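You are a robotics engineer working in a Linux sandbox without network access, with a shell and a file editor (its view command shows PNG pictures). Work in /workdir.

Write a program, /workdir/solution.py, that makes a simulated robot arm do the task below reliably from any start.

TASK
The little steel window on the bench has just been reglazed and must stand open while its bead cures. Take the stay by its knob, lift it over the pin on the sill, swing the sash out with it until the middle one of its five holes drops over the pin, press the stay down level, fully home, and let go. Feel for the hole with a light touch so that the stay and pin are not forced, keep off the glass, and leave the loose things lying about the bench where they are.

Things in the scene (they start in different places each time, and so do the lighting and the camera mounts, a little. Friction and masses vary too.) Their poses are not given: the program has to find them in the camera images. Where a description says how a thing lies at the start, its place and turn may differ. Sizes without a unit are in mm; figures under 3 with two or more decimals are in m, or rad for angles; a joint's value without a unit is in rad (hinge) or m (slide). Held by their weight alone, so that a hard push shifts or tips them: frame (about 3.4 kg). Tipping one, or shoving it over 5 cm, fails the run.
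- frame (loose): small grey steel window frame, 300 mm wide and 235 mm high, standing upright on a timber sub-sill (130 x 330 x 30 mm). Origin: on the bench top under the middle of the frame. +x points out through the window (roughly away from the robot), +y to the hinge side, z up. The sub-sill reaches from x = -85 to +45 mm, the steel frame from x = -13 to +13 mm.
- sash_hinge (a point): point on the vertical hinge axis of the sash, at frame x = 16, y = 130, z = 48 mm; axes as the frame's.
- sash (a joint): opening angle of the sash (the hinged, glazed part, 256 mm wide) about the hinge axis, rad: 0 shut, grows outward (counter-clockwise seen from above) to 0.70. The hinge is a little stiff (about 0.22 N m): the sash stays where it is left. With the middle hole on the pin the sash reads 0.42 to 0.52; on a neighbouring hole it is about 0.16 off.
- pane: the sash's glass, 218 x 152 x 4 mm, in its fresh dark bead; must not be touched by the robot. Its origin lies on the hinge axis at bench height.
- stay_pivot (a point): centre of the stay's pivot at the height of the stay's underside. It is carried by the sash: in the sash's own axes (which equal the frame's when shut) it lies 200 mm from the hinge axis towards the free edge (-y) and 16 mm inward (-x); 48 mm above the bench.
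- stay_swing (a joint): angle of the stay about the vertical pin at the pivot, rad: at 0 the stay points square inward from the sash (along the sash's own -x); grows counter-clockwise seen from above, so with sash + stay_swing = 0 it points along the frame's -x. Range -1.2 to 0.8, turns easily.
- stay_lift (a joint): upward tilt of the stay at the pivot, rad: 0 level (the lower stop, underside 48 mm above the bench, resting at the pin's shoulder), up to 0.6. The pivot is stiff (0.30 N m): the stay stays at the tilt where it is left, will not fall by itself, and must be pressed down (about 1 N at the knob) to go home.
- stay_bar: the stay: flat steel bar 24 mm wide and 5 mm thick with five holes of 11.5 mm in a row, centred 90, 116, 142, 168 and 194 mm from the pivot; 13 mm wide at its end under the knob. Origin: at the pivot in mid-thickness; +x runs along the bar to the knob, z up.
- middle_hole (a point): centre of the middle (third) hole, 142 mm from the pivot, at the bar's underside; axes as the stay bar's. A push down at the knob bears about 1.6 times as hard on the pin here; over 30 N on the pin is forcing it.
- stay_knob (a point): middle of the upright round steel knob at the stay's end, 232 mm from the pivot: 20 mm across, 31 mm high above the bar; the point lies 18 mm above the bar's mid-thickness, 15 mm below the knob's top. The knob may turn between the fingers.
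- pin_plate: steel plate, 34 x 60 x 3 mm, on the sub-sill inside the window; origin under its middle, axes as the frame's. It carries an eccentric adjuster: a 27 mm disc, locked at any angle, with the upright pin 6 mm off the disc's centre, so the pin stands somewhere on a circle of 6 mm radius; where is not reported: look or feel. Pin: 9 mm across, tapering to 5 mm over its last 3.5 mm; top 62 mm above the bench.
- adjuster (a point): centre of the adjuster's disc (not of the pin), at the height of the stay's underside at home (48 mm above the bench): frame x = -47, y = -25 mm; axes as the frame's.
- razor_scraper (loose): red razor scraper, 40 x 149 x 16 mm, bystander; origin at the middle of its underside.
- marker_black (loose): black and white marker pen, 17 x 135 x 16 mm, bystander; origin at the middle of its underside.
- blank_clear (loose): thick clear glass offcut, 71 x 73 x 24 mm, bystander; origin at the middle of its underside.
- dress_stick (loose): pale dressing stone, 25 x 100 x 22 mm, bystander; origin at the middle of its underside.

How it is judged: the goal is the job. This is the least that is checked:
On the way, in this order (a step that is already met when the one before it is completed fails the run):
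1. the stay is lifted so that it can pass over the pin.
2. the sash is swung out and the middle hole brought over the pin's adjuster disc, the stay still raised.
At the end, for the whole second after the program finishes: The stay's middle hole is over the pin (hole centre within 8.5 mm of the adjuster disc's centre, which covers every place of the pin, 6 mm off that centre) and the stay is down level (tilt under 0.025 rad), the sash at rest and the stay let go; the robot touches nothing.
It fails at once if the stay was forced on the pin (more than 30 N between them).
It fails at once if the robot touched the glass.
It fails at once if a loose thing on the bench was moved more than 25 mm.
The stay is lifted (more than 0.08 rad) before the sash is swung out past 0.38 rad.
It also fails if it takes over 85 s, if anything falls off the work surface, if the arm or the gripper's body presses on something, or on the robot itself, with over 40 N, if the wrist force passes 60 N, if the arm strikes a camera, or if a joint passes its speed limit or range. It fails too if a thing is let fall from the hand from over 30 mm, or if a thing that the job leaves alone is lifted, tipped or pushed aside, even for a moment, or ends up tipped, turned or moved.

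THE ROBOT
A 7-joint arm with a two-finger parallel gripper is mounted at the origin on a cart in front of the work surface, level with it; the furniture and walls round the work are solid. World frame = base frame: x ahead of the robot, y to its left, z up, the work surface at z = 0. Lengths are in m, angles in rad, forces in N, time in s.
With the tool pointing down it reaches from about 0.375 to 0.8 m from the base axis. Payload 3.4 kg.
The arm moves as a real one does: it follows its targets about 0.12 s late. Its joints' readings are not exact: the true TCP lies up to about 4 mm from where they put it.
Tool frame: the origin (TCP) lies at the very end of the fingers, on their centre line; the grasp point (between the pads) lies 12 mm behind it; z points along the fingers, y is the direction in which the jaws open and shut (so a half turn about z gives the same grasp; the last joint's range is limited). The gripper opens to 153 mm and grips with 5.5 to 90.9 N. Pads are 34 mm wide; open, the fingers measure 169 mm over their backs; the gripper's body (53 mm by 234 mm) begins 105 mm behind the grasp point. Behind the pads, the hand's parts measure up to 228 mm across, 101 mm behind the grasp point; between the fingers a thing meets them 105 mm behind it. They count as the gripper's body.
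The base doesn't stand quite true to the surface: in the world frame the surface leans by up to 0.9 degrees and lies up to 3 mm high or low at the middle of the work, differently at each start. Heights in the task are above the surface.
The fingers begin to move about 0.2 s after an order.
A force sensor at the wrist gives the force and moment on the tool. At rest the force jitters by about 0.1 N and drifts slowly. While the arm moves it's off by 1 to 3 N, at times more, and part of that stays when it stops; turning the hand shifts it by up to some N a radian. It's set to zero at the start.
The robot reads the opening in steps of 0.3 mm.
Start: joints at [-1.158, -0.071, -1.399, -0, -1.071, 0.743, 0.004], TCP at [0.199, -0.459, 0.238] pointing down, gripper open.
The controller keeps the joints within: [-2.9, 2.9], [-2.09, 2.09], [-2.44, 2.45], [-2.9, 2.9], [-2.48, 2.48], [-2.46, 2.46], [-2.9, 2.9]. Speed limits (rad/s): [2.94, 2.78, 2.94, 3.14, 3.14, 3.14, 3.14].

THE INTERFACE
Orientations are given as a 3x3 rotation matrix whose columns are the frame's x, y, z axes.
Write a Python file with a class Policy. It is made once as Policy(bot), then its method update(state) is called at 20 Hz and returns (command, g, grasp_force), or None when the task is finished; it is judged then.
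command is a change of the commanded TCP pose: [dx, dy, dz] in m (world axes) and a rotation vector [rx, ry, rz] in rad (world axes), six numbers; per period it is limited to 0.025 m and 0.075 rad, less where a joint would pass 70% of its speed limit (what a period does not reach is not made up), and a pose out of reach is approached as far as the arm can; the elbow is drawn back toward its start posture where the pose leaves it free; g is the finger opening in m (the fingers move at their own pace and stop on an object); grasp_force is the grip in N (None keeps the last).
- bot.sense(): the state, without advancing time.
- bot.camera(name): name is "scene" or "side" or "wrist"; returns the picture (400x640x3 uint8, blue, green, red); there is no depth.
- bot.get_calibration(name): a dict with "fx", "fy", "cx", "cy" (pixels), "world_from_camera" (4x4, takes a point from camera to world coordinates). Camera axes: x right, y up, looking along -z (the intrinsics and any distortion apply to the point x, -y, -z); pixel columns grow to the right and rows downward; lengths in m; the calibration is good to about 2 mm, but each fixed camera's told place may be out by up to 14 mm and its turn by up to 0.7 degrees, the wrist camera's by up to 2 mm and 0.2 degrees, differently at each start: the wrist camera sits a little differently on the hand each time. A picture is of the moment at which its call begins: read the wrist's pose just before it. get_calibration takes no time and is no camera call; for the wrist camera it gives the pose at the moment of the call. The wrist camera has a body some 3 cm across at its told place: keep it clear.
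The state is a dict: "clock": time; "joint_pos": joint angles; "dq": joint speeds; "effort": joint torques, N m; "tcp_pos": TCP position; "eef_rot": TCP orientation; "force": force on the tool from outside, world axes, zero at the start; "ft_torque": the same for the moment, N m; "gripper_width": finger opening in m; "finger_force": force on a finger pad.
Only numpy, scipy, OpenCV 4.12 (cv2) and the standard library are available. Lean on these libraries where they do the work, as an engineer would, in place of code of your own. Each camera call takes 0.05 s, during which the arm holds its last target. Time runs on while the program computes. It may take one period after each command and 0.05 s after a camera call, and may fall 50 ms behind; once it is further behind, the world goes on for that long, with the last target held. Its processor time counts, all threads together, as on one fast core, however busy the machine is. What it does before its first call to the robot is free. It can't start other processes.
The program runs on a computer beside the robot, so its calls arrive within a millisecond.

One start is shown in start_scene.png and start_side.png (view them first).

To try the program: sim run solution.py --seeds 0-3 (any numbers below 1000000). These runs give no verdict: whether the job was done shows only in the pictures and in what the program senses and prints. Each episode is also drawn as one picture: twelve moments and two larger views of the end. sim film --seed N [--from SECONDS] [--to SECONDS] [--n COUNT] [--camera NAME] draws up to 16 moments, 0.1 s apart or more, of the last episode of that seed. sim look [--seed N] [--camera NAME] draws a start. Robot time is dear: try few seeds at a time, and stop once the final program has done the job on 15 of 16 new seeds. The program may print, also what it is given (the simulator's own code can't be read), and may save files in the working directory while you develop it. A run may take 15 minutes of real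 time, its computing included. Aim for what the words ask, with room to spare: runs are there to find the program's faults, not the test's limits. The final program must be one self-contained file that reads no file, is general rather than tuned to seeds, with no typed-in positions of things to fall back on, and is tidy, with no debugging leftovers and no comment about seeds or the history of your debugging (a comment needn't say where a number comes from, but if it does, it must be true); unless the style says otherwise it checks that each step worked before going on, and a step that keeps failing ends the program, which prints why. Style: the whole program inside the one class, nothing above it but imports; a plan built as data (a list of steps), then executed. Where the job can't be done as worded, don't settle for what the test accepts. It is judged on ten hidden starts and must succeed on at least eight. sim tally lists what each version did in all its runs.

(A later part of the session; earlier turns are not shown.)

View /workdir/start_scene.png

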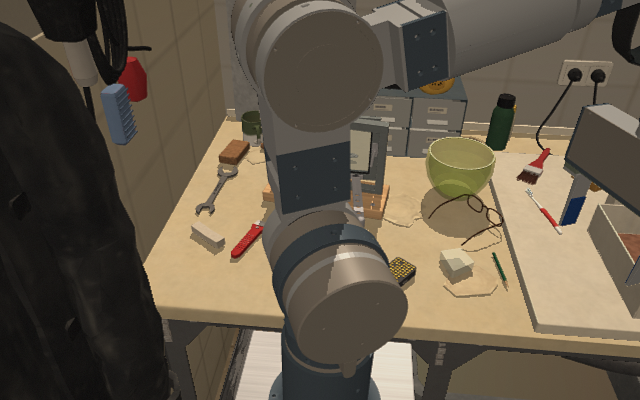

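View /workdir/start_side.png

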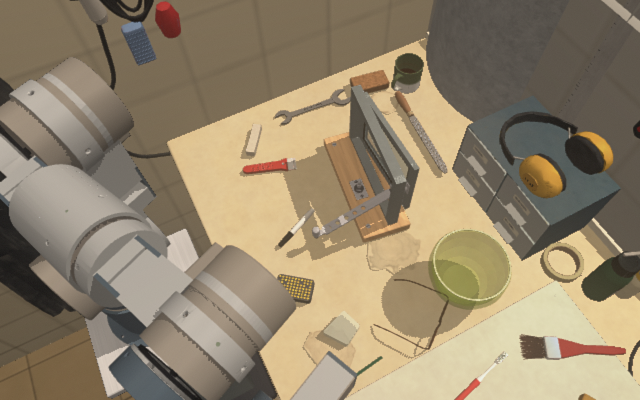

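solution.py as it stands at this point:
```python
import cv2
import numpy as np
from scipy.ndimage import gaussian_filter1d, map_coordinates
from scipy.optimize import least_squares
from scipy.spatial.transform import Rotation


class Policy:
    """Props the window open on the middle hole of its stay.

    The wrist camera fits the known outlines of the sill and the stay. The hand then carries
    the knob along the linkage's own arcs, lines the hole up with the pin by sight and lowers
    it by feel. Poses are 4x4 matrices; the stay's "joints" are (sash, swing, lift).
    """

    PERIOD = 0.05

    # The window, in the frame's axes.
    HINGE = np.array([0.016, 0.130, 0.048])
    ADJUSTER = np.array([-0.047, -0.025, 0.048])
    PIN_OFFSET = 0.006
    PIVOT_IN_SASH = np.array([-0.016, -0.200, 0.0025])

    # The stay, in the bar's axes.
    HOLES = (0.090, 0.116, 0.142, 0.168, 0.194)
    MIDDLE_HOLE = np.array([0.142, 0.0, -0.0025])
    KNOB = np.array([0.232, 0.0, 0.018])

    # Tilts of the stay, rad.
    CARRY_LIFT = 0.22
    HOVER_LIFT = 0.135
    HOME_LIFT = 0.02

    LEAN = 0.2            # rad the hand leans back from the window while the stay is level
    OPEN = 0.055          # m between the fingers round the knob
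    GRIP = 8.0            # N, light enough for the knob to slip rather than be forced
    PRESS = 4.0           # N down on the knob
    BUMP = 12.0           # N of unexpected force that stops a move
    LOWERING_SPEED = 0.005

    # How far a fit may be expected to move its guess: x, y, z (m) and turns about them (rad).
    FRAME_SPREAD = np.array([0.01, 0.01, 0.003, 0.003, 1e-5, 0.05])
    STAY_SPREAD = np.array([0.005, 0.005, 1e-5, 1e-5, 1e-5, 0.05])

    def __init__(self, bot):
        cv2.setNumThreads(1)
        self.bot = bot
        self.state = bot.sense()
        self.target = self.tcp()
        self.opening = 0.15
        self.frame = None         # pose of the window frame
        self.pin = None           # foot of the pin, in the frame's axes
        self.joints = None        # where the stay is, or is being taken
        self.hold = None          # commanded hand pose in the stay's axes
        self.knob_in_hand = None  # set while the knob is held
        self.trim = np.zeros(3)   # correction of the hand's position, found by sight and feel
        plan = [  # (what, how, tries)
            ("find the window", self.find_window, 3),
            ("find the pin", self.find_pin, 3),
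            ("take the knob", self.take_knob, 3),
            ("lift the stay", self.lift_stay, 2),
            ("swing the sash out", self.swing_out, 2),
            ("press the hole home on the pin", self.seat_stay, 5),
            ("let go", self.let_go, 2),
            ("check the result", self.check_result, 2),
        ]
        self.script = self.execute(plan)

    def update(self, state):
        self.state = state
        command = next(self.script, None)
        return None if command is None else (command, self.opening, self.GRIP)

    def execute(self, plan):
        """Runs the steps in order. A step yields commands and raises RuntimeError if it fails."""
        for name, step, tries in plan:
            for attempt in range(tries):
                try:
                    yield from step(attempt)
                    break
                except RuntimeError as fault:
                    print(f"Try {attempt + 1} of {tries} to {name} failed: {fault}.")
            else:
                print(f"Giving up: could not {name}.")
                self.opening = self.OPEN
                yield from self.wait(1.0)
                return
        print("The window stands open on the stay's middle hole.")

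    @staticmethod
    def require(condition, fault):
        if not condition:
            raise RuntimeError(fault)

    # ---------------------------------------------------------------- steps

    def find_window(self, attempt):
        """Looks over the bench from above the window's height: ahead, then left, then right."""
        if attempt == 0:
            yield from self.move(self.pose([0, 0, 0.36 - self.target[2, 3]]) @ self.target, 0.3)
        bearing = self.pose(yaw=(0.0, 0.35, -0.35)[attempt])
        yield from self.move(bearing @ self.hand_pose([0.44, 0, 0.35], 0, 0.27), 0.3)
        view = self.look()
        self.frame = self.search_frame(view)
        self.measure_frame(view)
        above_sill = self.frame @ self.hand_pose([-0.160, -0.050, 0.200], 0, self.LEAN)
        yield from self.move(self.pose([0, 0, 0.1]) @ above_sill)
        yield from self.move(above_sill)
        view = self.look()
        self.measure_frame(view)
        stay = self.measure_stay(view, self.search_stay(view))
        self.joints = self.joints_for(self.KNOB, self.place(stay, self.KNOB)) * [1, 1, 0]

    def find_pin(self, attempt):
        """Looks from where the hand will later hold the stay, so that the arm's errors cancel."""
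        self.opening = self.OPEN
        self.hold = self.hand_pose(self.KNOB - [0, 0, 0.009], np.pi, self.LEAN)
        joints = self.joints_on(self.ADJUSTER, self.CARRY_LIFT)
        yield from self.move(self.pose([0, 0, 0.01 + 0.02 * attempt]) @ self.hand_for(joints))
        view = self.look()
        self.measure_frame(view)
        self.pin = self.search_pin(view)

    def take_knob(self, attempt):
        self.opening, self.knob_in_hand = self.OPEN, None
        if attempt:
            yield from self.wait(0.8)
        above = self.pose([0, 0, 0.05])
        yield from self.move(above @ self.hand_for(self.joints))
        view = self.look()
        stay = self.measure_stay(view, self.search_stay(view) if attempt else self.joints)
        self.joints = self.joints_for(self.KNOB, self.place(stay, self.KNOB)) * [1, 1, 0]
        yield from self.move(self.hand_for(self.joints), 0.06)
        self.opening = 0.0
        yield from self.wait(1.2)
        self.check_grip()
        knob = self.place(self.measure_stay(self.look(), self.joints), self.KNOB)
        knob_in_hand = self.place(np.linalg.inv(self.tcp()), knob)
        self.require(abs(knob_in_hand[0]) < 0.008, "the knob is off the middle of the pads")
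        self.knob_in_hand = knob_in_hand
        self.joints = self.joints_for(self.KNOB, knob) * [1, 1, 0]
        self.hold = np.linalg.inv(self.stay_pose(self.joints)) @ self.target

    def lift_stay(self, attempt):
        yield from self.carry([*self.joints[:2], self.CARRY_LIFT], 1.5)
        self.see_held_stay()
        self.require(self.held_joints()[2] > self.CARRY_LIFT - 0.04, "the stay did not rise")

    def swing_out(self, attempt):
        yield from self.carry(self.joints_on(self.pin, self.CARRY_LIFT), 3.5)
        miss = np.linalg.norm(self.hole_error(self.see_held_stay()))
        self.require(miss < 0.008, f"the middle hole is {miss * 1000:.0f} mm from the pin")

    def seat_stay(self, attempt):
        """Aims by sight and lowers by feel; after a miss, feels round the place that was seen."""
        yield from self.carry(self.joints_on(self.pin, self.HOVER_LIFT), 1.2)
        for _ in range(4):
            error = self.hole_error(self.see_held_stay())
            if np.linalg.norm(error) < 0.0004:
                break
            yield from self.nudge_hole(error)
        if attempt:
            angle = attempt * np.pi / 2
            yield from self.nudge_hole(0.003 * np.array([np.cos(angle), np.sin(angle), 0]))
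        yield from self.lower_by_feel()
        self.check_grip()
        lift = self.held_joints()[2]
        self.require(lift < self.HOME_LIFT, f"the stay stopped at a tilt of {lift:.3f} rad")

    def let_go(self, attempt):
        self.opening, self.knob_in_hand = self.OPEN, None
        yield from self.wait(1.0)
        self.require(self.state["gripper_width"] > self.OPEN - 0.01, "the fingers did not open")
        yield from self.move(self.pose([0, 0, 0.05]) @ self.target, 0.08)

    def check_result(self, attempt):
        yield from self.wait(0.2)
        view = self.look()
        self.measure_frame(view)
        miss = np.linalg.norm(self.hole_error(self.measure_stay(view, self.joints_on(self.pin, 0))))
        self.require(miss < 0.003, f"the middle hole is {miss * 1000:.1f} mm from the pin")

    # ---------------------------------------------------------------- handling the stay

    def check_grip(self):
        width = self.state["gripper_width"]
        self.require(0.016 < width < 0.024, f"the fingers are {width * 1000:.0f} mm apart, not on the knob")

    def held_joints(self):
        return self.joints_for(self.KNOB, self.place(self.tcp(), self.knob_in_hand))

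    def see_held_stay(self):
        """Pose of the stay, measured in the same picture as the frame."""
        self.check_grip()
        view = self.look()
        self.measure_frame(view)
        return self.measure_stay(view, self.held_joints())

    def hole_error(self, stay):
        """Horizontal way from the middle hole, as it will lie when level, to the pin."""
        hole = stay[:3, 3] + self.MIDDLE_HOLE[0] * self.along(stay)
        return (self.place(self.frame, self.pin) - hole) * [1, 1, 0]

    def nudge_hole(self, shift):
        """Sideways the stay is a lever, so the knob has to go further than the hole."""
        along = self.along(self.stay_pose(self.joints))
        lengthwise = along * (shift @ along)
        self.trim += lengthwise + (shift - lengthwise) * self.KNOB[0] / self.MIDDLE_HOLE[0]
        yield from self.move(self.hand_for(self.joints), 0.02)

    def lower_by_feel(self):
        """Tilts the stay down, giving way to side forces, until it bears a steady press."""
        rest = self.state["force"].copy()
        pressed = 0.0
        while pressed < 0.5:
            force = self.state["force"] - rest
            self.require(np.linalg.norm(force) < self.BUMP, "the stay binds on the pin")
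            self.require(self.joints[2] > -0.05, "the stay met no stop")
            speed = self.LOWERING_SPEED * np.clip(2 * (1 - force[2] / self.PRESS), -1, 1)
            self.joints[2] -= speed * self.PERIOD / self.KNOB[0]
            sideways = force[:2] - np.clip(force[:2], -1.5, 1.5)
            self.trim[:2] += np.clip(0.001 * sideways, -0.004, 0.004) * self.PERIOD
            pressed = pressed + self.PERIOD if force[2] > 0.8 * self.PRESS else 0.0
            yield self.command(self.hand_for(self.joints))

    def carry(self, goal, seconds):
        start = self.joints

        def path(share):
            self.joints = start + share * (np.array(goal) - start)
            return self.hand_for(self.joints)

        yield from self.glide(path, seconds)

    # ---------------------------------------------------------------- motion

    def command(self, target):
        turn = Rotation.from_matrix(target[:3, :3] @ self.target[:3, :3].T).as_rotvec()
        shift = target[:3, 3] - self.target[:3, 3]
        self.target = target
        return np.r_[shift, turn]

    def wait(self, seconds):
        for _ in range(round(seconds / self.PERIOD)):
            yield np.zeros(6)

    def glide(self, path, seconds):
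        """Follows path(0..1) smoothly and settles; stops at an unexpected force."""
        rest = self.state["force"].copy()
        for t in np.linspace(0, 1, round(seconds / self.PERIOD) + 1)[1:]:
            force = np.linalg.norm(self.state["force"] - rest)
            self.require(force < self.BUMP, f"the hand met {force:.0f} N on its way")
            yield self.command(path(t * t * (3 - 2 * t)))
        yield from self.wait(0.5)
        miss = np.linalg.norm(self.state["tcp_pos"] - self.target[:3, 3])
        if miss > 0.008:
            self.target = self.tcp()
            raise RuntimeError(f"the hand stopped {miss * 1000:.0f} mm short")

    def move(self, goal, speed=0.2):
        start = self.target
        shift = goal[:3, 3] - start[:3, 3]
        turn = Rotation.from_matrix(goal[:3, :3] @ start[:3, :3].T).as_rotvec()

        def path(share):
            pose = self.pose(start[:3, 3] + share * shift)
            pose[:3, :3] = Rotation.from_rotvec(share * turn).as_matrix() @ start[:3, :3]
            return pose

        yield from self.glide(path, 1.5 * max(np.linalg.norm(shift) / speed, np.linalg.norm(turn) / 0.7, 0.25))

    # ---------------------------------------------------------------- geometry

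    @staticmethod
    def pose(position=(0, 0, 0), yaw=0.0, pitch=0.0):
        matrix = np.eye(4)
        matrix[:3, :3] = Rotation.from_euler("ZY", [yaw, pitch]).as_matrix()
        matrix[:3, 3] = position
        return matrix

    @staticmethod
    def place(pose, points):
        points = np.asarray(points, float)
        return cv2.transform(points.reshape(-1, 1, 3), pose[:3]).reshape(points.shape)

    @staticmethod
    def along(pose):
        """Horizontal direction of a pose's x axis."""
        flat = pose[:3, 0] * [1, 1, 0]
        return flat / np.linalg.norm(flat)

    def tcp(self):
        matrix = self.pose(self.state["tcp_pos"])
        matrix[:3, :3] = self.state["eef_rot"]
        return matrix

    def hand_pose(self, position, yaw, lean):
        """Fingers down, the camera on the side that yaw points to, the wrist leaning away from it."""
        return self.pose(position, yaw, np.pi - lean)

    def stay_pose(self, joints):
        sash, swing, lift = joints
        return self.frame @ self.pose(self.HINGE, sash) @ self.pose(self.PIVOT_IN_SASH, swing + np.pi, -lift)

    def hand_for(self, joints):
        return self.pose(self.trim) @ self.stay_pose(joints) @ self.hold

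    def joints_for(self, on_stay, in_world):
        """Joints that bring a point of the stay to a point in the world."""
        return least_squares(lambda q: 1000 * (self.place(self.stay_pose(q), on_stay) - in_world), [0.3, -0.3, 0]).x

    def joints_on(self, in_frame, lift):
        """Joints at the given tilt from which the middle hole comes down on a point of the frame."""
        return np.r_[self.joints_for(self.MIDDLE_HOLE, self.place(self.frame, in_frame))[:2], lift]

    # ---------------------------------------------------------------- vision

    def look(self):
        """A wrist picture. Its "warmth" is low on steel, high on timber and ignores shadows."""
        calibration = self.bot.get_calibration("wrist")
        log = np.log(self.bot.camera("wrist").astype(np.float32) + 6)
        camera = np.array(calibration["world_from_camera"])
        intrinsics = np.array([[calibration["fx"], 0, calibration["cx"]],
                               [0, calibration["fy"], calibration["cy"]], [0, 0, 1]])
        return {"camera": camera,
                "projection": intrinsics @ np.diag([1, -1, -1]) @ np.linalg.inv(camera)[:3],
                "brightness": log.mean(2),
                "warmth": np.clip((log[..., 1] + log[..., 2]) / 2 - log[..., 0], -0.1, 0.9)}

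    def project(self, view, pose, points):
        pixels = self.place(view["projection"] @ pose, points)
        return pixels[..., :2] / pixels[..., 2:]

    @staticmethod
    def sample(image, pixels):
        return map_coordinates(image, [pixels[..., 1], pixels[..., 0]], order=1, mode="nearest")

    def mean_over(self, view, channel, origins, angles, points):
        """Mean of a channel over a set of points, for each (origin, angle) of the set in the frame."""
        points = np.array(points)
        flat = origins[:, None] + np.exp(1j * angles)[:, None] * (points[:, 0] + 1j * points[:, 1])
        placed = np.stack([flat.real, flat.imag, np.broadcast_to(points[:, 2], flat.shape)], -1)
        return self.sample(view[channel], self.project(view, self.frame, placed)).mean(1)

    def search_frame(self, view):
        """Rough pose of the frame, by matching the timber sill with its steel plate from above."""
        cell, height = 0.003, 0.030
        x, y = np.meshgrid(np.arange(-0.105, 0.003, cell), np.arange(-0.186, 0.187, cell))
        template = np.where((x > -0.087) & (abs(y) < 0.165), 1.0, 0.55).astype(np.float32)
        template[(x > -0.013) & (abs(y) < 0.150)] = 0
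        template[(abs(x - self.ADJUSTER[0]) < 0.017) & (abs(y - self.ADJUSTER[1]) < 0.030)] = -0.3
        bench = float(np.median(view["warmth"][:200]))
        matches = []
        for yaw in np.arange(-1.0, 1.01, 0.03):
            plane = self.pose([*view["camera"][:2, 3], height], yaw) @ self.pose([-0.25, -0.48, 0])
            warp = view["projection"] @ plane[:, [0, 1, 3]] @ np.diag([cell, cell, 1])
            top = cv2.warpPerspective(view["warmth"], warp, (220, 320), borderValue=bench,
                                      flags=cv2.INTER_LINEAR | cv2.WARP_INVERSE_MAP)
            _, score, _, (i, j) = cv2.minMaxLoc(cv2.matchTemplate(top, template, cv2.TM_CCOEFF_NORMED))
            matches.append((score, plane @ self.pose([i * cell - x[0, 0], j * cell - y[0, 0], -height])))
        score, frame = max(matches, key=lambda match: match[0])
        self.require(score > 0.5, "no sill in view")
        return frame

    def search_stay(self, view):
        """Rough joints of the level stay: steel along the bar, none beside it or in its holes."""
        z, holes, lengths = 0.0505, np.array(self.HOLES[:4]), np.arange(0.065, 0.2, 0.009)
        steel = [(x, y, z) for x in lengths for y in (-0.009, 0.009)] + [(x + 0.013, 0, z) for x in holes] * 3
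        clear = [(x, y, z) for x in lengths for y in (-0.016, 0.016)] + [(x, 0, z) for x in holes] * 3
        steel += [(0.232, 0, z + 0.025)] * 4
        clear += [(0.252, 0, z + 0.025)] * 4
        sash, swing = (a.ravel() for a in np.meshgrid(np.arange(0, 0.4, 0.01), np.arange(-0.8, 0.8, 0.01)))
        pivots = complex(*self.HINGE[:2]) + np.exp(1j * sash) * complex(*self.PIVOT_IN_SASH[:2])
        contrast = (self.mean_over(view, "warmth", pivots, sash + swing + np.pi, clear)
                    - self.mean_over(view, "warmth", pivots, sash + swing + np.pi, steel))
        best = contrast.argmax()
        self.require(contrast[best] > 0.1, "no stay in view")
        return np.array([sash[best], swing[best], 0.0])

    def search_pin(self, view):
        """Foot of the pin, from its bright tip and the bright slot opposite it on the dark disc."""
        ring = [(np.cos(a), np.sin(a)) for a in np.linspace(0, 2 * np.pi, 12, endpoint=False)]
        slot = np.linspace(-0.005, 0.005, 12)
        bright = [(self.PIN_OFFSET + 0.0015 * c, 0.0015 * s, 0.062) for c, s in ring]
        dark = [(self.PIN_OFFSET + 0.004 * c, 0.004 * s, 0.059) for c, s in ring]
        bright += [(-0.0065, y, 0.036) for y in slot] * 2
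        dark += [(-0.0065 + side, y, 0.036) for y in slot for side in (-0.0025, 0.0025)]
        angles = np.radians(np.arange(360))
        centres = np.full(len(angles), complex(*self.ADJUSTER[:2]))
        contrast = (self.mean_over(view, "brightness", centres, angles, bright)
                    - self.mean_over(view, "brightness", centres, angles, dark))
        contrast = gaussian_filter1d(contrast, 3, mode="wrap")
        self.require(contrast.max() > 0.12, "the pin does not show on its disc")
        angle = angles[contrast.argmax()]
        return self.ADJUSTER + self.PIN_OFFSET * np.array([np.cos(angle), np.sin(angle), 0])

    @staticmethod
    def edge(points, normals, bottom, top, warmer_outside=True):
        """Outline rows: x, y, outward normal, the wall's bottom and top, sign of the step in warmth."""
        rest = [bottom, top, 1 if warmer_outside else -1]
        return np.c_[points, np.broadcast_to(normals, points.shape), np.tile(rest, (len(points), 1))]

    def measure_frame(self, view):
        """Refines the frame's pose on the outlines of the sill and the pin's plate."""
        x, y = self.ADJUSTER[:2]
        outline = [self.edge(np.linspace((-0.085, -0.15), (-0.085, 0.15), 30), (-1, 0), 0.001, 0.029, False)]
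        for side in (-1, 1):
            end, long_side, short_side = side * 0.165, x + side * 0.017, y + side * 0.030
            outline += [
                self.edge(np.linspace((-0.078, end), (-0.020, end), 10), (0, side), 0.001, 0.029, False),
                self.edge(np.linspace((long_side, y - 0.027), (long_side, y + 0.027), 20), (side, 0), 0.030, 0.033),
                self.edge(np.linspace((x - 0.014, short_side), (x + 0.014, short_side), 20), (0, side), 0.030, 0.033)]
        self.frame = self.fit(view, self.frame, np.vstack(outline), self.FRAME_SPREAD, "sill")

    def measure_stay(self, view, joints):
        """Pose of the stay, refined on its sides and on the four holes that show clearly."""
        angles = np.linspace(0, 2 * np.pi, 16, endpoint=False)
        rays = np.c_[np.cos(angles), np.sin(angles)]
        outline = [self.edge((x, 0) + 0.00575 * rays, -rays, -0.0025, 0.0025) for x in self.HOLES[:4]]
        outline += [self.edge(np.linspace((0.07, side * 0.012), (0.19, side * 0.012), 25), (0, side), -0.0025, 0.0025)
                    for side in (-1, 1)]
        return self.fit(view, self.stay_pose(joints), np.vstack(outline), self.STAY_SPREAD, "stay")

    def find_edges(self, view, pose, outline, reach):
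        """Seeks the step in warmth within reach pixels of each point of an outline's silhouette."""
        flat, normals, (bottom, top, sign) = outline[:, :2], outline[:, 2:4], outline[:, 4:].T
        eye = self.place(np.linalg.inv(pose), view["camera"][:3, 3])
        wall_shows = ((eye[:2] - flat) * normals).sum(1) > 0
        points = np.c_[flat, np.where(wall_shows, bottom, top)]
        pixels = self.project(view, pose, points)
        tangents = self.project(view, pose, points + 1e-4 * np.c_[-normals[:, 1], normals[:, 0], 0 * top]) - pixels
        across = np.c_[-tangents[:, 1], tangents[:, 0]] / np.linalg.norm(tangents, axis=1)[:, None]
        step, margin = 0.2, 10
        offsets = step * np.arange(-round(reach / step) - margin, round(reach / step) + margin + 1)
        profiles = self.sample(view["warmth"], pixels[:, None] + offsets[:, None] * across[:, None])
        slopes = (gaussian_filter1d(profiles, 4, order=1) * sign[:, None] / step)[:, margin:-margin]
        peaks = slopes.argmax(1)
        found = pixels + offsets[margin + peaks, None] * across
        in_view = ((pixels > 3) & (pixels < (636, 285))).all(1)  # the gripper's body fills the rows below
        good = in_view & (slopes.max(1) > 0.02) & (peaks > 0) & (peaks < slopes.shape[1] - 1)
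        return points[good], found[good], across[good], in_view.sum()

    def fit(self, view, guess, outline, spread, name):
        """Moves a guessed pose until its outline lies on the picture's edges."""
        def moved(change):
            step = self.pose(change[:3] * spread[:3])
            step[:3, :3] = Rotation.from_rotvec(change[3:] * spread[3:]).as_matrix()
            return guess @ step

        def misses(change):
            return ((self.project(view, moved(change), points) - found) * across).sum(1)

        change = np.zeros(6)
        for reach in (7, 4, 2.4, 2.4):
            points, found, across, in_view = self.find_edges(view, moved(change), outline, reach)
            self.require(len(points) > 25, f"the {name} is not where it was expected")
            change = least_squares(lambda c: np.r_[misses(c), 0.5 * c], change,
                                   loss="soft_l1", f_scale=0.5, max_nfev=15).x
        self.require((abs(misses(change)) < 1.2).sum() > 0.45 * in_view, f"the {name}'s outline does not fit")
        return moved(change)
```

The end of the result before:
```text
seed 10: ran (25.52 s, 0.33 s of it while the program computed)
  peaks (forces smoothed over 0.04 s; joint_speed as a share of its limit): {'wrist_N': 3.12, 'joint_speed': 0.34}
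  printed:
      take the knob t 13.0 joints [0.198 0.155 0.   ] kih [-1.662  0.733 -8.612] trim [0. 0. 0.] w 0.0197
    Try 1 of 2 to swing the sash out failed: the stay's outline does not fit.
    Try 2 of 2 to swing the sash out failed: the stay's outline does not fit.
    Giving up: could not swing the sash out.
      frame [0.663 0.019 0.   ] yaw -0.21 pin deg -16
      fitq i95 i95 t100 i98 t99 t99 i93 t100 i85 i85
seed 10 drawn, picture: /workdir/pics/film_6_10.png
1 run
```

```bash
cd /workdir; cat > show.py <<'E'
import pickle,sys,glob,os,cv2,numpy as np
f=sys.argv[1] if len(sys.argv)>1 and sys.argv[1]!='-' else max(glob.glob('d/r_*'),key=os.path.getmtime)
D=pickle.load(open(f,'rb'))
ims=[]
for i,(c,im) in enumerate(D['shots']):
    im=im.copy()
    for j,ph,name,T,G,P in D['marks']:
        if j!=i: continue
        pts=[(x,0,0) for x in (.09,.116,.142,.168)]+[(.232,0,.033)] if name=='stay' else [(*D['pin'][:2],.062)] if D['pin'] is not None else []
        for p in pts:
            u=P@T@np.r_[p,1]; cv2.circle(im,tuple((u[:2]/u[2]).round().astype(int)),1,(0,0,255) if name=='stay' else (255,0,0),-1)
        cv2.putText(im,ph,(5,280),0,.6,(255,255,255))
    ims.append(im[:290])
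ims=ims[-15:]
while len(ims)%3: ims.append(0*ims[0])
cv2.imwrite('m.png',np.vstack([np.hstack(ims[i:i+3]) for i in range(0,len(ims),3)]))
np.set_printoptions(precision=2,suppress=True,linewidth=200)
if len(sys.argv)>2:
  for ph,st,T,j,tr in D['log'][::int(sys.argv[2])]:
    if ph[:4] in sys.argv[3]: print('%.2f'%st['clock'],ph[:5],st['force'],(st['tcp_pos']-T[:3,3])*1e3,'z %.1f'%(st['tcp_pos'][2]*1e3),j*100,tr[:2]*1e3,'%.1f %.1f'%(st['gripper_width']*1e3,st['finger_force']))
E
python3 show.py - 5 "lift swin"
```

View /workdir/m.png

```text
Traceback (most recent call last):
  File "/workdir/show.py", line 20, in <module>
    if ph[:4] in sys.argv[3]: print('%.2f'%st['clock'],ph[:5],st['force'],(st['tcp_pos']-T[:3,3])*1e3,'z %.1f'%(st['tcp_pos'][2]*1e3),j*100,tr[:2]*1e3,'%.1f %.1f'%(st['gripper_width']*1e3,st['finger_force']))
                                                                                                                                      ~^~~~
TypeError: unsupported operand type(s) for *: 'NoneType' and 'int'
```

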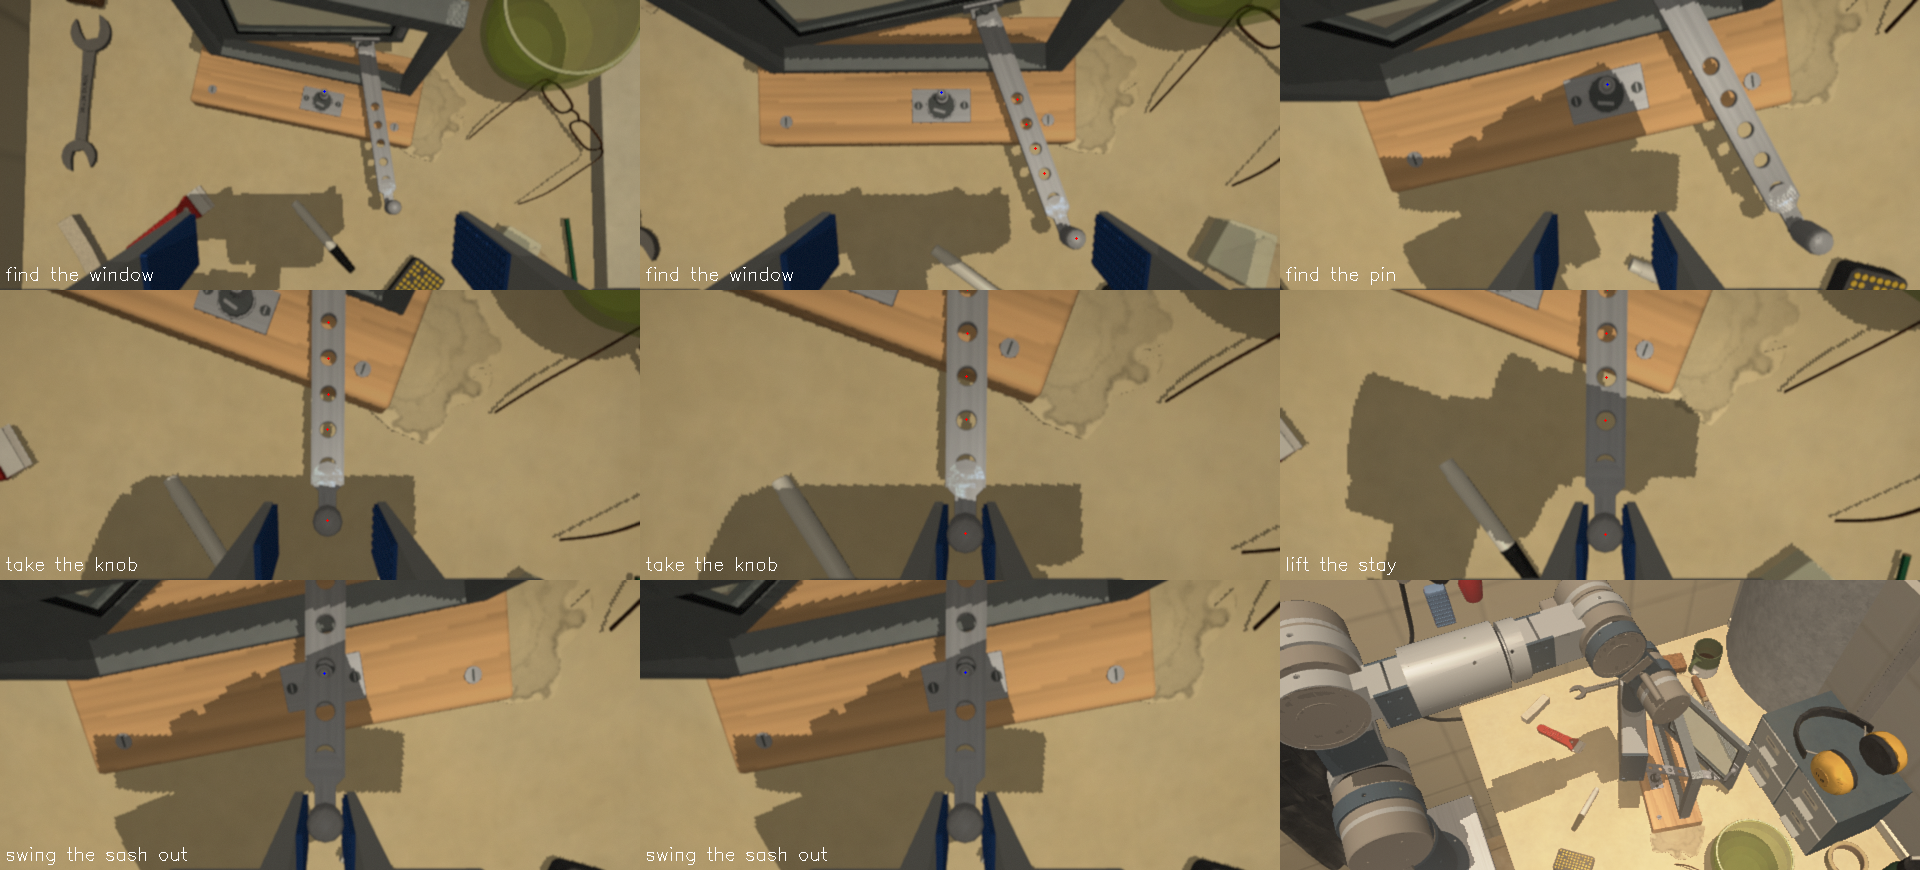

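```bash
cd /workdir; python3 - <<'E'
s=open('solution.py').read()
s=s.replace('''        return self.fit(view, self.stay_pose(joints), np.vstack(outline), self.STAY_SPREAD, "stay")
''','''        outline, guess = np.vstack(outline), self.stay_pose(joints)
        clear = ~self.steel_behind(view, self.place(guess, outline[:, :3] * [1, 1, 0]))
        return self.fit(view, guess, outline[clear], self.STAY_SPREAD, "stay")

    def steel_behind(self, view, points):
        """Which points are seen against the pin's plate or the frame's bottom rail."""
        to_frame = np.linalg.inv(self.frame)
        eye = self.place(to_frame, view["camera"][:3, 3])
        rays = self.place(to_frame, points) - eye
        behind = eye + rays * (0.033 - eye[2]) / rays[:, 2:]
        plate = (abs(behind - self.ADJUSTER)[:, :2] < (0.019, 0.032)).all(1)
        return plate | (behind[:, 0] > -0.015)
''').replace("(0.07, side * 0.012), (0.19, side * 0.012), 25)","(0.07, side * 0.012), (0.2, side * 0.012), 33)")
s=s.replace('''        self.see_held_stay()
        self.require(self.held_joints()[2] > self.CARRY_LIFT - 0.04, "the stay did not rise")
''','''        self.check_grip()
        stay = self.measure_stay(self.look(), self.held_joints())
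        lift = self.joints_for(self.KNOB, self.place(stay, self.KNOB))[2]
        self.require(lift > self.CARRY_LIFT - 0.04, "the stay did not rise")
''')
open('solution.py','w').write(s)
E
sed -i 's/if ph\[:4\] in/if ph and ph[:4] in/' show.py
cat solution.py tail.py > dev.py; sim run dev.py --seeds 10;python3 show.py - 4 "lift swin pres let "
```

View /workdir/m.png

```text
seed 10: ran (34.88 s, 0.42 s of it while the program computed)
  peaks (forces smoothed over 0.04 s; joint_speed as a share of its limit): {'wrist_N': 4.25, 'joint_speed': 0.34}
  printed:
      take the knob t 13.1 joints [0.198 0.155 0.   ] kih [-1.702  0.814 -8.606] trim [0. 0. 0.] w 0.0197
       err swing  [ 0.889 -0.287]
       err press  [ 0.964 -0.146]
       err press  [-0.316 -0.136]
      press the hole home on the pin t 30.8 joints [ 0.51  -0.696 -0.043] kih [-1.702  0.814 -8.606] trim [ 1.257 -0.01   0.   ] w 0.0197
       err check  [-0.315 -0.178]
    The window stands open on the stay's middle hole.
      frame [0.663 0.019 0.   ] yaw -0.21 pin deg -15
      fitq i95 i95 t100 i98 t100 t100 t100 i85 t100 i88 t100 i88 t100 i88 t100
seed 10 drawn, picture: /workdir/pics/film_7_10.png
1 run
13.28 lift  [ 1.68 -0.83 -0.49] [-0.28  0.01 -1.18] z 58.9 [19.78 15.49  0.62] [0. 0.] 19.7 8.0
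13.47 lift  [ 1.26 -0.94 -2.27] [-0.9  -0.19 -3.71] z 62.0 [19.78 15.49  3.03] [0. 0.] 19.7 8.0
13.68 lift  [-1.09 -1.08 -2.11] [-0.96 -0.13 -4.89] z 69.3 [19.78 15.49  6.7 ] [0. 0.] 19.7 8.0
13.88 lift  [-0.85 -1.01 -2.47] [-0.73 -0.11 -5.37] z 78.7 [19.78 15.49 11.  ] [0. 0.] 19.7 8.0
14.07 lift  [-1.55 -1.83 -2.19] [-0.64 -0.13 -5.08] z 88.8 [19.78 15.49 15.3 ] [0. 0.] 19.7 8.0
14.28 lift  [-0.78 -0.63 -1.85] [-0.33 -0.13 -4.02] z 98.2 [19.78 15.49 18.97] [0. 0.] 19.7 8.0
14.47 lift  [-0.08 -1.36 -2.23] [-0.01 -0.13 -2.44] z 105.3 [19.78 15.49 21.38] [0. 0.] 19.7 8.0
14.68 lift  [ 0.14 -0.83 -2.33] [ 0.52 -0.09 -0.17] z 108.9 [19.78 15.49 22.  ] [0. 0.] 19.7 8.0
14.88 lift  [ 1.59 -0.58 -2.64] [ 0.4  -0.04  0.12] z 109.2 [19.78 15.49 22.  ] [0. 0.] 19.7 8.0
15.07 lift  [ 1.66 -0.54 -2.55] [-0.03 -0.07  0.08] z 109.2 [19.78 15.49 22.  ] [0. 0.] 19.7 8.0
15.32 swing [ 1.15 -0.62 -2.69] [-0.43 -0.64  0.12] z 109.2 [19.94 15.03 22.  ] [0. 0.] 19.7 8.0
15.53 swing [-1.17 -1.12 -1.82] [-1.55 -1.84  0.08] z 109.2 [20.63 13.12 22.  ] [0. 0.] 19.7 8.0
15.72 swing [-1.45 -1.17 -1.37] [-2.07 -2.96  0.02] z 109.2 [21.8   9.89 22.  ] [0. 0.] 19.7 8.0
15.93 swing [-0.86 -1.3  -1.78] [-1.91 -3.84  0.1 ] z 109.3 [23.38  5.51 22.  ] [0. 0.] 19.7 8.0
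16.12 swing [-0.91 -1.32 -1.73] [-2.11 -4.44  0.12] z 109.4 [25.3  0.2 22. ] [0. 0.] 19.7 8.0
16.32 swing [-1.23 -0.97 -1.66] [-2.45 -5.01  0.12] z 109.5 [27.49 -5.88 22.  ] [0. 0.] 19.7 8.0
16.52 swing [-1.17 -0.98 -1.57] [-2.84 -5.48  0.14] z 109.5 [ 29.88 -12.52  22.  ] [0. 0.] 19.7 8.0
16.73 swing [-1.25 -0.61 -1.54] [-3.27 -5.79  0.12] z 109.6 [ 32.42 -19.54  22.  ] [0. 0.] 19.7 8.0
16.93 swing [-1.11 -0.74 -1.58] [-3.62 -5.93  0.11] z 109.7 [ 35.02 -26.74  22.  ] [0. 0.] 19.7 8.0
17.12 swing [-2.12 -0.72 -1.61] [-3.88 -5.9   0.11] z 109.8 [ 37.62 -33.95  22.  ] [0. 0.] 19.7 8.0
17.32 swing [-1.89 -0.69 -1.93] [-4.02 -5.7   0.09] z 109.8 [ 40.15 -40.97  22.  ] [0. 0.] 19.7 8.0
17.52 swing [-0.99  0.02 -1.72] [-4.01 -5.32  0.09] z 109.9 [ 42.55 -47.61  22.  ] [0. 0.] 19.7 8.0
17.73 swing [-2.   -0.52 -1.48] [-3.79 -4.87  0.1 ] z 110.0 [ 44.74 -53.68  22.  ] [0. 0.] 19.7 8.0
17.93 swing [-1.03 -0.5  -1.93] [-3.39 -4.34  0.13] z 110.1 [ 46.66 -59.    22.  ] [0. 0.] 19.7 8.0
18.12 swing [-1.25 -0.22 -1.57] [-2.84 -3.58  0.15] z 110.2 [ 48.24 -63.37  22.  ] [0. 0.] 19.7 8.0
18.32 swing [-1.34  0.16 -1.75] [-2.1  -2.62  0.15] z 110.2 [ 49.4  -66.61  22.  ] [0. 0.] 19.7 8.0
18.52 swing [-1.23 -0.02 -1.83] [-1.19 -1.51  0.16] z 110.2 [ 50.09 -68.52  22.  ] [0. 0.] 19.7 8.0
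18.73 swing [-1.39  0.22 -1.93] [-0.17 -0.32  0.18] z 110.3 [ 50.26 -68.97  22.  ] [0. 0.] 19.7 8.0
18.93 swing [-1.61  0.02 -1.8 ] [-0.04 -0.16  0.18] z 110.3 [ 50.26 -68.97  22.  ] [0. 0.] 19.7 8.0
19.12 swing [-1.55  0.09 -1.79] [ 0.07 -0.16  0.26] z 110.3 [ 50.26 -68.97  22.  ] [0. 0.] 19.7 8.0
19.38 press [-1.56  0.1  -1.78] [ 0.46 -0.01  0.86] z 110.3 [ 50.26 -68.97  21.63] [0. 0.] 19.7 8.0
19.57 press [-0.63 -0.06 -0.08] [1.15 0.02 2.24] z 108.6 [ 50.26 -68.97  20.25] [0. 0.] 19.7 8.0
19.77 press [ 1.42 -0.53  0.1 ] [ 1.09 -0.33  2.98] z 104.8 [ 50.26 -68.97  18.28] [0. 0.] 19.7 8.0
19.98 press [ 1.13 -1.49  0.43] [ 0.5  -0.28  2.88] z 100.0 [ 50.26 -68.97  16.19] [0. 0.] 19.7 8.0
20.18 press [ 1.35 -0.63 -0.27] [ 0.16 -0.2   2.23] z 95.4 [ 50.26 -68.97  14.45] [0. 0.] 19.7 8.0
20.38 press [ 1.41 -0.92 -0.25] [-0.09 -0.1   1.07] z 92.2 [ 50.26 -68.97  13.54] [0. 0.] 19.7 8.0
20.57 press [ 0.51 -0.45  0.53] [-0.23 -0.02  0.19] z 91.2 [ 50.26 -68.97  13.5 ] [0. 0.] 19.7 8.0
20.77 press [-0.29 -0.13  0.65] [-0.21 -0.01  0.2 ] z 91.2 [ 50.26 -68.97  13.5 ] [0. 0.] 19.7 8.0
21.02 press [-0.98  0.13  0.91] [-0.24 -0.05  0.18] z 91.2 [ 50.26 -68.97  13.5 ] [ 1.02 -0.01] 19.7 8.0
21.23 press [-1.25  0.02  0.85] [-0.76 -0.04  0.09] z 91.2 [ 50.26 -68.97  13.5 ] [ 1.02 -0.01] 19.7 8.0
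21.43 press [-1.4   0.13  0.53] [-0.13  0.04  0.15] z 91.3 [ 50.26 -68.97  13.5 ] [ 1.02 -0.01] 19.7 8.0
21.62 press [-1.2   0.    0.45] [0.21 0.07 0.2 ] z 91.4 [ 50.26 -68.97  13.5 ] [ 1.02 -0.01] 19.7 8.0
21.82 press [-0.97 -0.06  0.31] [ 0.17 -0.    0.21] z 91.4 [ 50.26 -68.97  13.5 ] [ 1.02 -0.01] 19.7 8.0
22.07 press [-0.92 -0.08  0.52] [ 0.21 -0.2   0.89] z 91.3 [ 50.26 -68.97  13.18] [ 1.02 -0.01] 19.7 8.0
22.27 press [-0.34  0.27  0.69] [ 0.06 -0.48  0.56] z 90.0 [ 50.26 -68.97  12.75] [ 1.02 -0.01] 19.7 8.0
22.48 press [-0.16 -0.27  0.6 ] [ 0.19 -0.29  0.75] z 89.2 [ 50.26 -68.97  12.31] [ 1.02 -0.01] 19.7 8.0
22.68 press [ 0.21 -0.41  0.34] [ 0.23 -0.21  0.8 ] z 88.2 [ 50.26 -68.97  11.88] [ 1.02 -0.01] 19.7 8.0
22.88 press [ 0.15 -0.69  0.43] [ 0.22 -0.18  0.77] z 87.2 [ 50.26 -68.97  11.45] [ 1.02 -0.01] 19.7 8.0
23.07 press [ 0.68 -0.53  0.51] [ 0.22 -0.17  0.78] z 86.2 [ 50.26 -68.97  11.02] [ 1.02 -0.01] 19.7 8.0
23.27 press [ 0.84 -0.74  0.29] [ 0.2  -0.16  0.78] z 85.2 [ 50.26 -68.97  10.59] [ 1.03 -0.01] 19.7 8.0
23.48 press [ 0.72 -0.89  0.34] [ 0.17 -0.15  0.78] z 84.2 [ 50.26 -68.97  10.16] [ 1.06 -0.01] 19.7 8.0
23.68 press [ 1.16 -0.73  0.37] [ 0.1  -0.15  0.76] z 83.2 [ 50.26 -68.97   9.73] [ 1.12 -0.01] 19.7 8.0
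23.88 press [ 0.96 -0.77  0.17] [ 0.02 -0.13  0.75] z 82.2 [ 50.26 -68.97   9.3 ] [ 1.2  -0.01] 19.7 8.0
24.07 press [ 0.54 -0.88  0.43] [-0.02 -0.11  0.71] z 81.2 [ 50.26 -68.97   8.87] [ 1.24 -0.01] 19.7 8.0
24.27 press [ 0.77 -0.79  0.45] [-0.02 -0.12  0.72] z 80.2 [ 50.26 -68.97   8.44] [ 1.25 -0.01] 19.7 8.0
24.48 press [ 0.41 -0.53  0.37] [-0.03 -0.11  0.72] z 79.2 [ 50.26 -68.97   8.  ] [ 1.26 -0.01] 19.7 8.0
24.68 press [ 0.23 -0.51  0.71] [-0.04 -0.11  0.71] z 78.2 [ 50.26 -68.97   7.57] [ 1.26 -0.01] 19.7 8.0
24.88 press [ 0.24 -0.42  0.45] [-0.03 -0.11  0.71] z 77.2 [ 50.26 -68.97   7.14] [ 1.26 -0.01] 19.7 8.0
25.07 press [-0.3  -0.27  0.29] [-0.04 -0.1   0.71] z 76.2 [ 50.26 -68.97   6.71] [ 1.26 -0.01] 19.7 8.0
25.27 press [-0.18 -0.37  0.37] [-0.03 -0.11  0.72] z 75.2 [ 50.26 -68.97   6.28] [ 1.26 -0.01] 19.7 8.0
25.48 press [-0.46 -0.39  0.73] [-0.03 -0.11  0.72] z 74.3 [ 50.26 -68.97   5.85] [ 1.26 -0.01] 19.7 8.0
25.68 press [-0.63 -0.07  0.5 ] [-0.03 -0.11  0.71] z 73.2 [ 50.26 -68.97   5.42] [ 1.26 -0.01] 19.7 8.0
25.88 press [-0.6  -0.07  0.44] [-0.03 -0.1   0.71] z 72.3 [ 50.26 -68.97   4.99] [ 1.26 -0.01] 19.7 8.0
26.07 press [-0.6   0.28  0.83] [-0.04 -0.1   0.71] z 71.3 [ 50.26 -68.97   4.56] [ 1.26 -0.01] 19.7 8.0
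26.27 press [-1.07 -0.12  0.53] [-0.04 -0.11  0.72] z 70.3 [ 50.26 -68.97   4.13] [ 1.26 -0.01] 19.7 8.0
26.48 press [-1.11 -0.07  0.52] [-0.03 -0.1   0.72] z 69.3 [ 50.26 -68.97   3.69] [ 1.26 -0.01] 19.7 8.0
26.68 press [-0.93  0.12  0.69] [-0.04 -0.11  0.71] z 68.3 [ 50.26 -68.97   3.26] [ 1.26 -0.01] 19.7 8.0
26.88 press [-1.34  0.1   0.4 ] [-0.04 -0.1   0.72] z 67.3 [ 50.26 -68.97   2.83] [ 1.26 -0.01] 19.7 8.0
27.07 press [-1.39  0.11  0.48] [-0.02 -0.1   0.72] z 66.3 [ 50.26 -68.97   2.4 ] [ 1.26 -0.01] 19.7 8.0
27.27 press [-1.3   0.31  0.64] [ 0.   -0.12  0.73] z 65.3 [ 50.26 -68.97   1.97] [ 1.26 -0.01] 19.7 8.0
27.48 press [-1.24  0.29  0.62] [ 0.02 -0.11  0.74] z 64.3 [ 50.26 -68.97   1.54] [ 1.26 -0.01] 19.7 8.0
27.68 press [-1.33  0.22  0.61] [ 0.02 -0.11  0.74] z 63.3 [ 50.26 -68.97   1.11] [ 1.26 -0.01] 19.7 8.0
27.88 press [-1.33  0.05  0.69] [ 0.03 -0.11  0.75] z 62.3 [ 50.26 -68.97   0.68] [ 1.26 -0.01] 19.7 8.0
28.07 press [-1.28  0.08  0.47] [ 0.03 -0.11  0.75] z 61.3 [ 50.26 -68.97   0.25] [ 1.26 -0.01] 19.7 8.0
28.27 press [-1.25  0.24  0.68] [ 0.02 -0.11  0.74] z 60.3 [ 50.26 -68.97  -0.19] [ 1.26 -0.01] 19.7 8.0
28.48 press [-1.18  0.24  0.52] [ 0.02 -0.1   0.75] z 59.3 [ 50.26 -68.97  -0.62] [ 1.26 -0.01] 19.7 8.0
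28.68 press [-1.31  0.33  0.34] [ 0.02 -0.11  0.74] z 58.3 [ 50.26 -68.97  -1.05] [ 1.26 -0.01] 19.7 8.0
28.88 press [-1.16  0.31  0.78] [ 0.06 -0.1   0.78] z 57.3 [ 50.26 -68.97  -1.48] [ 1.26 -0.01] 19.7 8.0
29.07 press [-1.3   0.09  1.02] [ 0.12 -0.1   0.83] z 56.4 [ 50.26 -68.97  -1.91] [ 1.26 -0.01] 19.7 8.0
29.27 press [-1.7   0.19  1.68] [ 0.14 -0.09  0.85] z 55.4 [ 50.26 -68.97  -2.34] [ 1.26 -0.01] 19.7 8.0
29.48 press [-1.14  0.23  2.38] [ 0.14 -0.1   0.85] z 54.4 [ 50.26 -68.97  -2.77] [ 1.26 -0.01] 19.7 8.0
29.68 press [-1.38  0.19  2.55] [ 0.14 -0.09  0.86] z 53.4 [ 50.26 -68.97  -3.2 ] [ 1.26 -0.01] 19.7 8.0
29.88 press [-1.22  0.13  3.02] [ 0.13 -0.09  0.7 ] z 52.5 [ 50.26 -68.97  -3.55] [ 1.26 -0.01] 19.7 8.0
30.07 press [-1.14  0.01  3.4 ] [ 0.13 -0.09  0.58] z 51.8 [ 50.26 -68.97  -3.79] [ 1.26 -0.01] 19.7 8.0
30.27 press [-1.08 -0.02  3.75] [ 0.13 -0.09  0.57] z 51.3 [ 50.26 -68.97  -4.01] [ 1.26 -0.01] 19.7 8.0
30.48 press [-1.03  0.16  3.87] [ 0.12 -0.09  0.44] z 50.8 [ 50.26 -68.97  -4.15] [ 1.26 -0.01] 19.7 8.0
30.68 press [-0.92  0.11  4.06] [ 0.13 -0.09  0.41] z 50.5 [ 50.26 -68.97  -4.25] [ 1.26 -0.01] 19.7 8.0
30.88 let g [-0.75 -0.06  4.05] [ 0.11 -0.1   0.28] z 50.3 [ 50.26 -68.97  -4.29] [ 1.26 -0.01] 19.7 8.0
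31.07 let g [ 0.33 -0.44  0.32] [ 0.05 -0.13  0.17] z 50.2 [ 50.26 -68.97  -4.29] [ 1.26 -0.01] 24.6 0.0
31.27 let g [ 0.08 -0.65 -0.01] [-0.32 -0.2  -0.21] z 49.8 [ 50.26 -68.97  -4.29] [ 1.26 -0.01] 53.8 0.0
31.48 let g [ 0.16 -0.7  -0.02] [-0.19 -0.16 -0.18] z 49.8 [ 50.26 -68.97  -4.29] [ 1.26 -0.01] 54.9 0.0
31.68 let g [ 0.19 -0.58 -0.18] [-0.11 -0.15 -0.16] z 49.9 [ 50.26 -68.97  -4.29] [ 1.26 -0.01] 54.9 0.0
31.88 let g [ 0.21 -0.6  -0.04] [-0.11 -0.15 -0.48] z 49.9 [ 50.26 -68.97  -4.29] [ 1.26 -0.01] 54.9 0.0
32.08 let g [ 0.09 -0.88 -0.75] [-0.31 -0.33 -5.97] z 52.6 [ 50.26 -68.97  -4.29] [ 1.26 -0.01] 54.9 0.0
32.27 let g [-0.01 -1.02 -0.65] [ 0.24 -0.31 -8.09] z 65.0 [ 50.26 -68.97  -4.29] [ 1.26 -0.01] 54.9 0.0
32.48 let g [ 0.1  -0.74 -0.14] [ 0.62 -0.06 -7.42] z 80.8 [ 50.26 -68.97  -4.29] [ 1.26 -0.01] 54.9 0.0
32.67 let g [ 0.31 -0.52 -0.06] [ 0.6   0.01 -4.27] z 94.2 [ 50.26 -68.97  -4.29] [ 1.26 -0.01] 54.9 0.0
32.88 let g [ 0.34 -0.73  0.1 ] [0.55 0.03 0.32] z 100.3 [ 50.26 -68.97  -4.29] [ 1.26 -0.01] 54.9 0.0
33.08 let g [ 0.11 -0.83 -0.07] [ 0.06 -0.03  0.26] z 100.3 [ 50.26 -68.97  -4.29] [ 1.26 -0.01] 54.9 0.0
33.27 let g [-0.   -0.75 -0.18] [ 0.03 -0.04  0.25] z 100.3 [ 50.26 -68.97  -4.29] [ 1.26 -0.01] 54.9 0.0
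```

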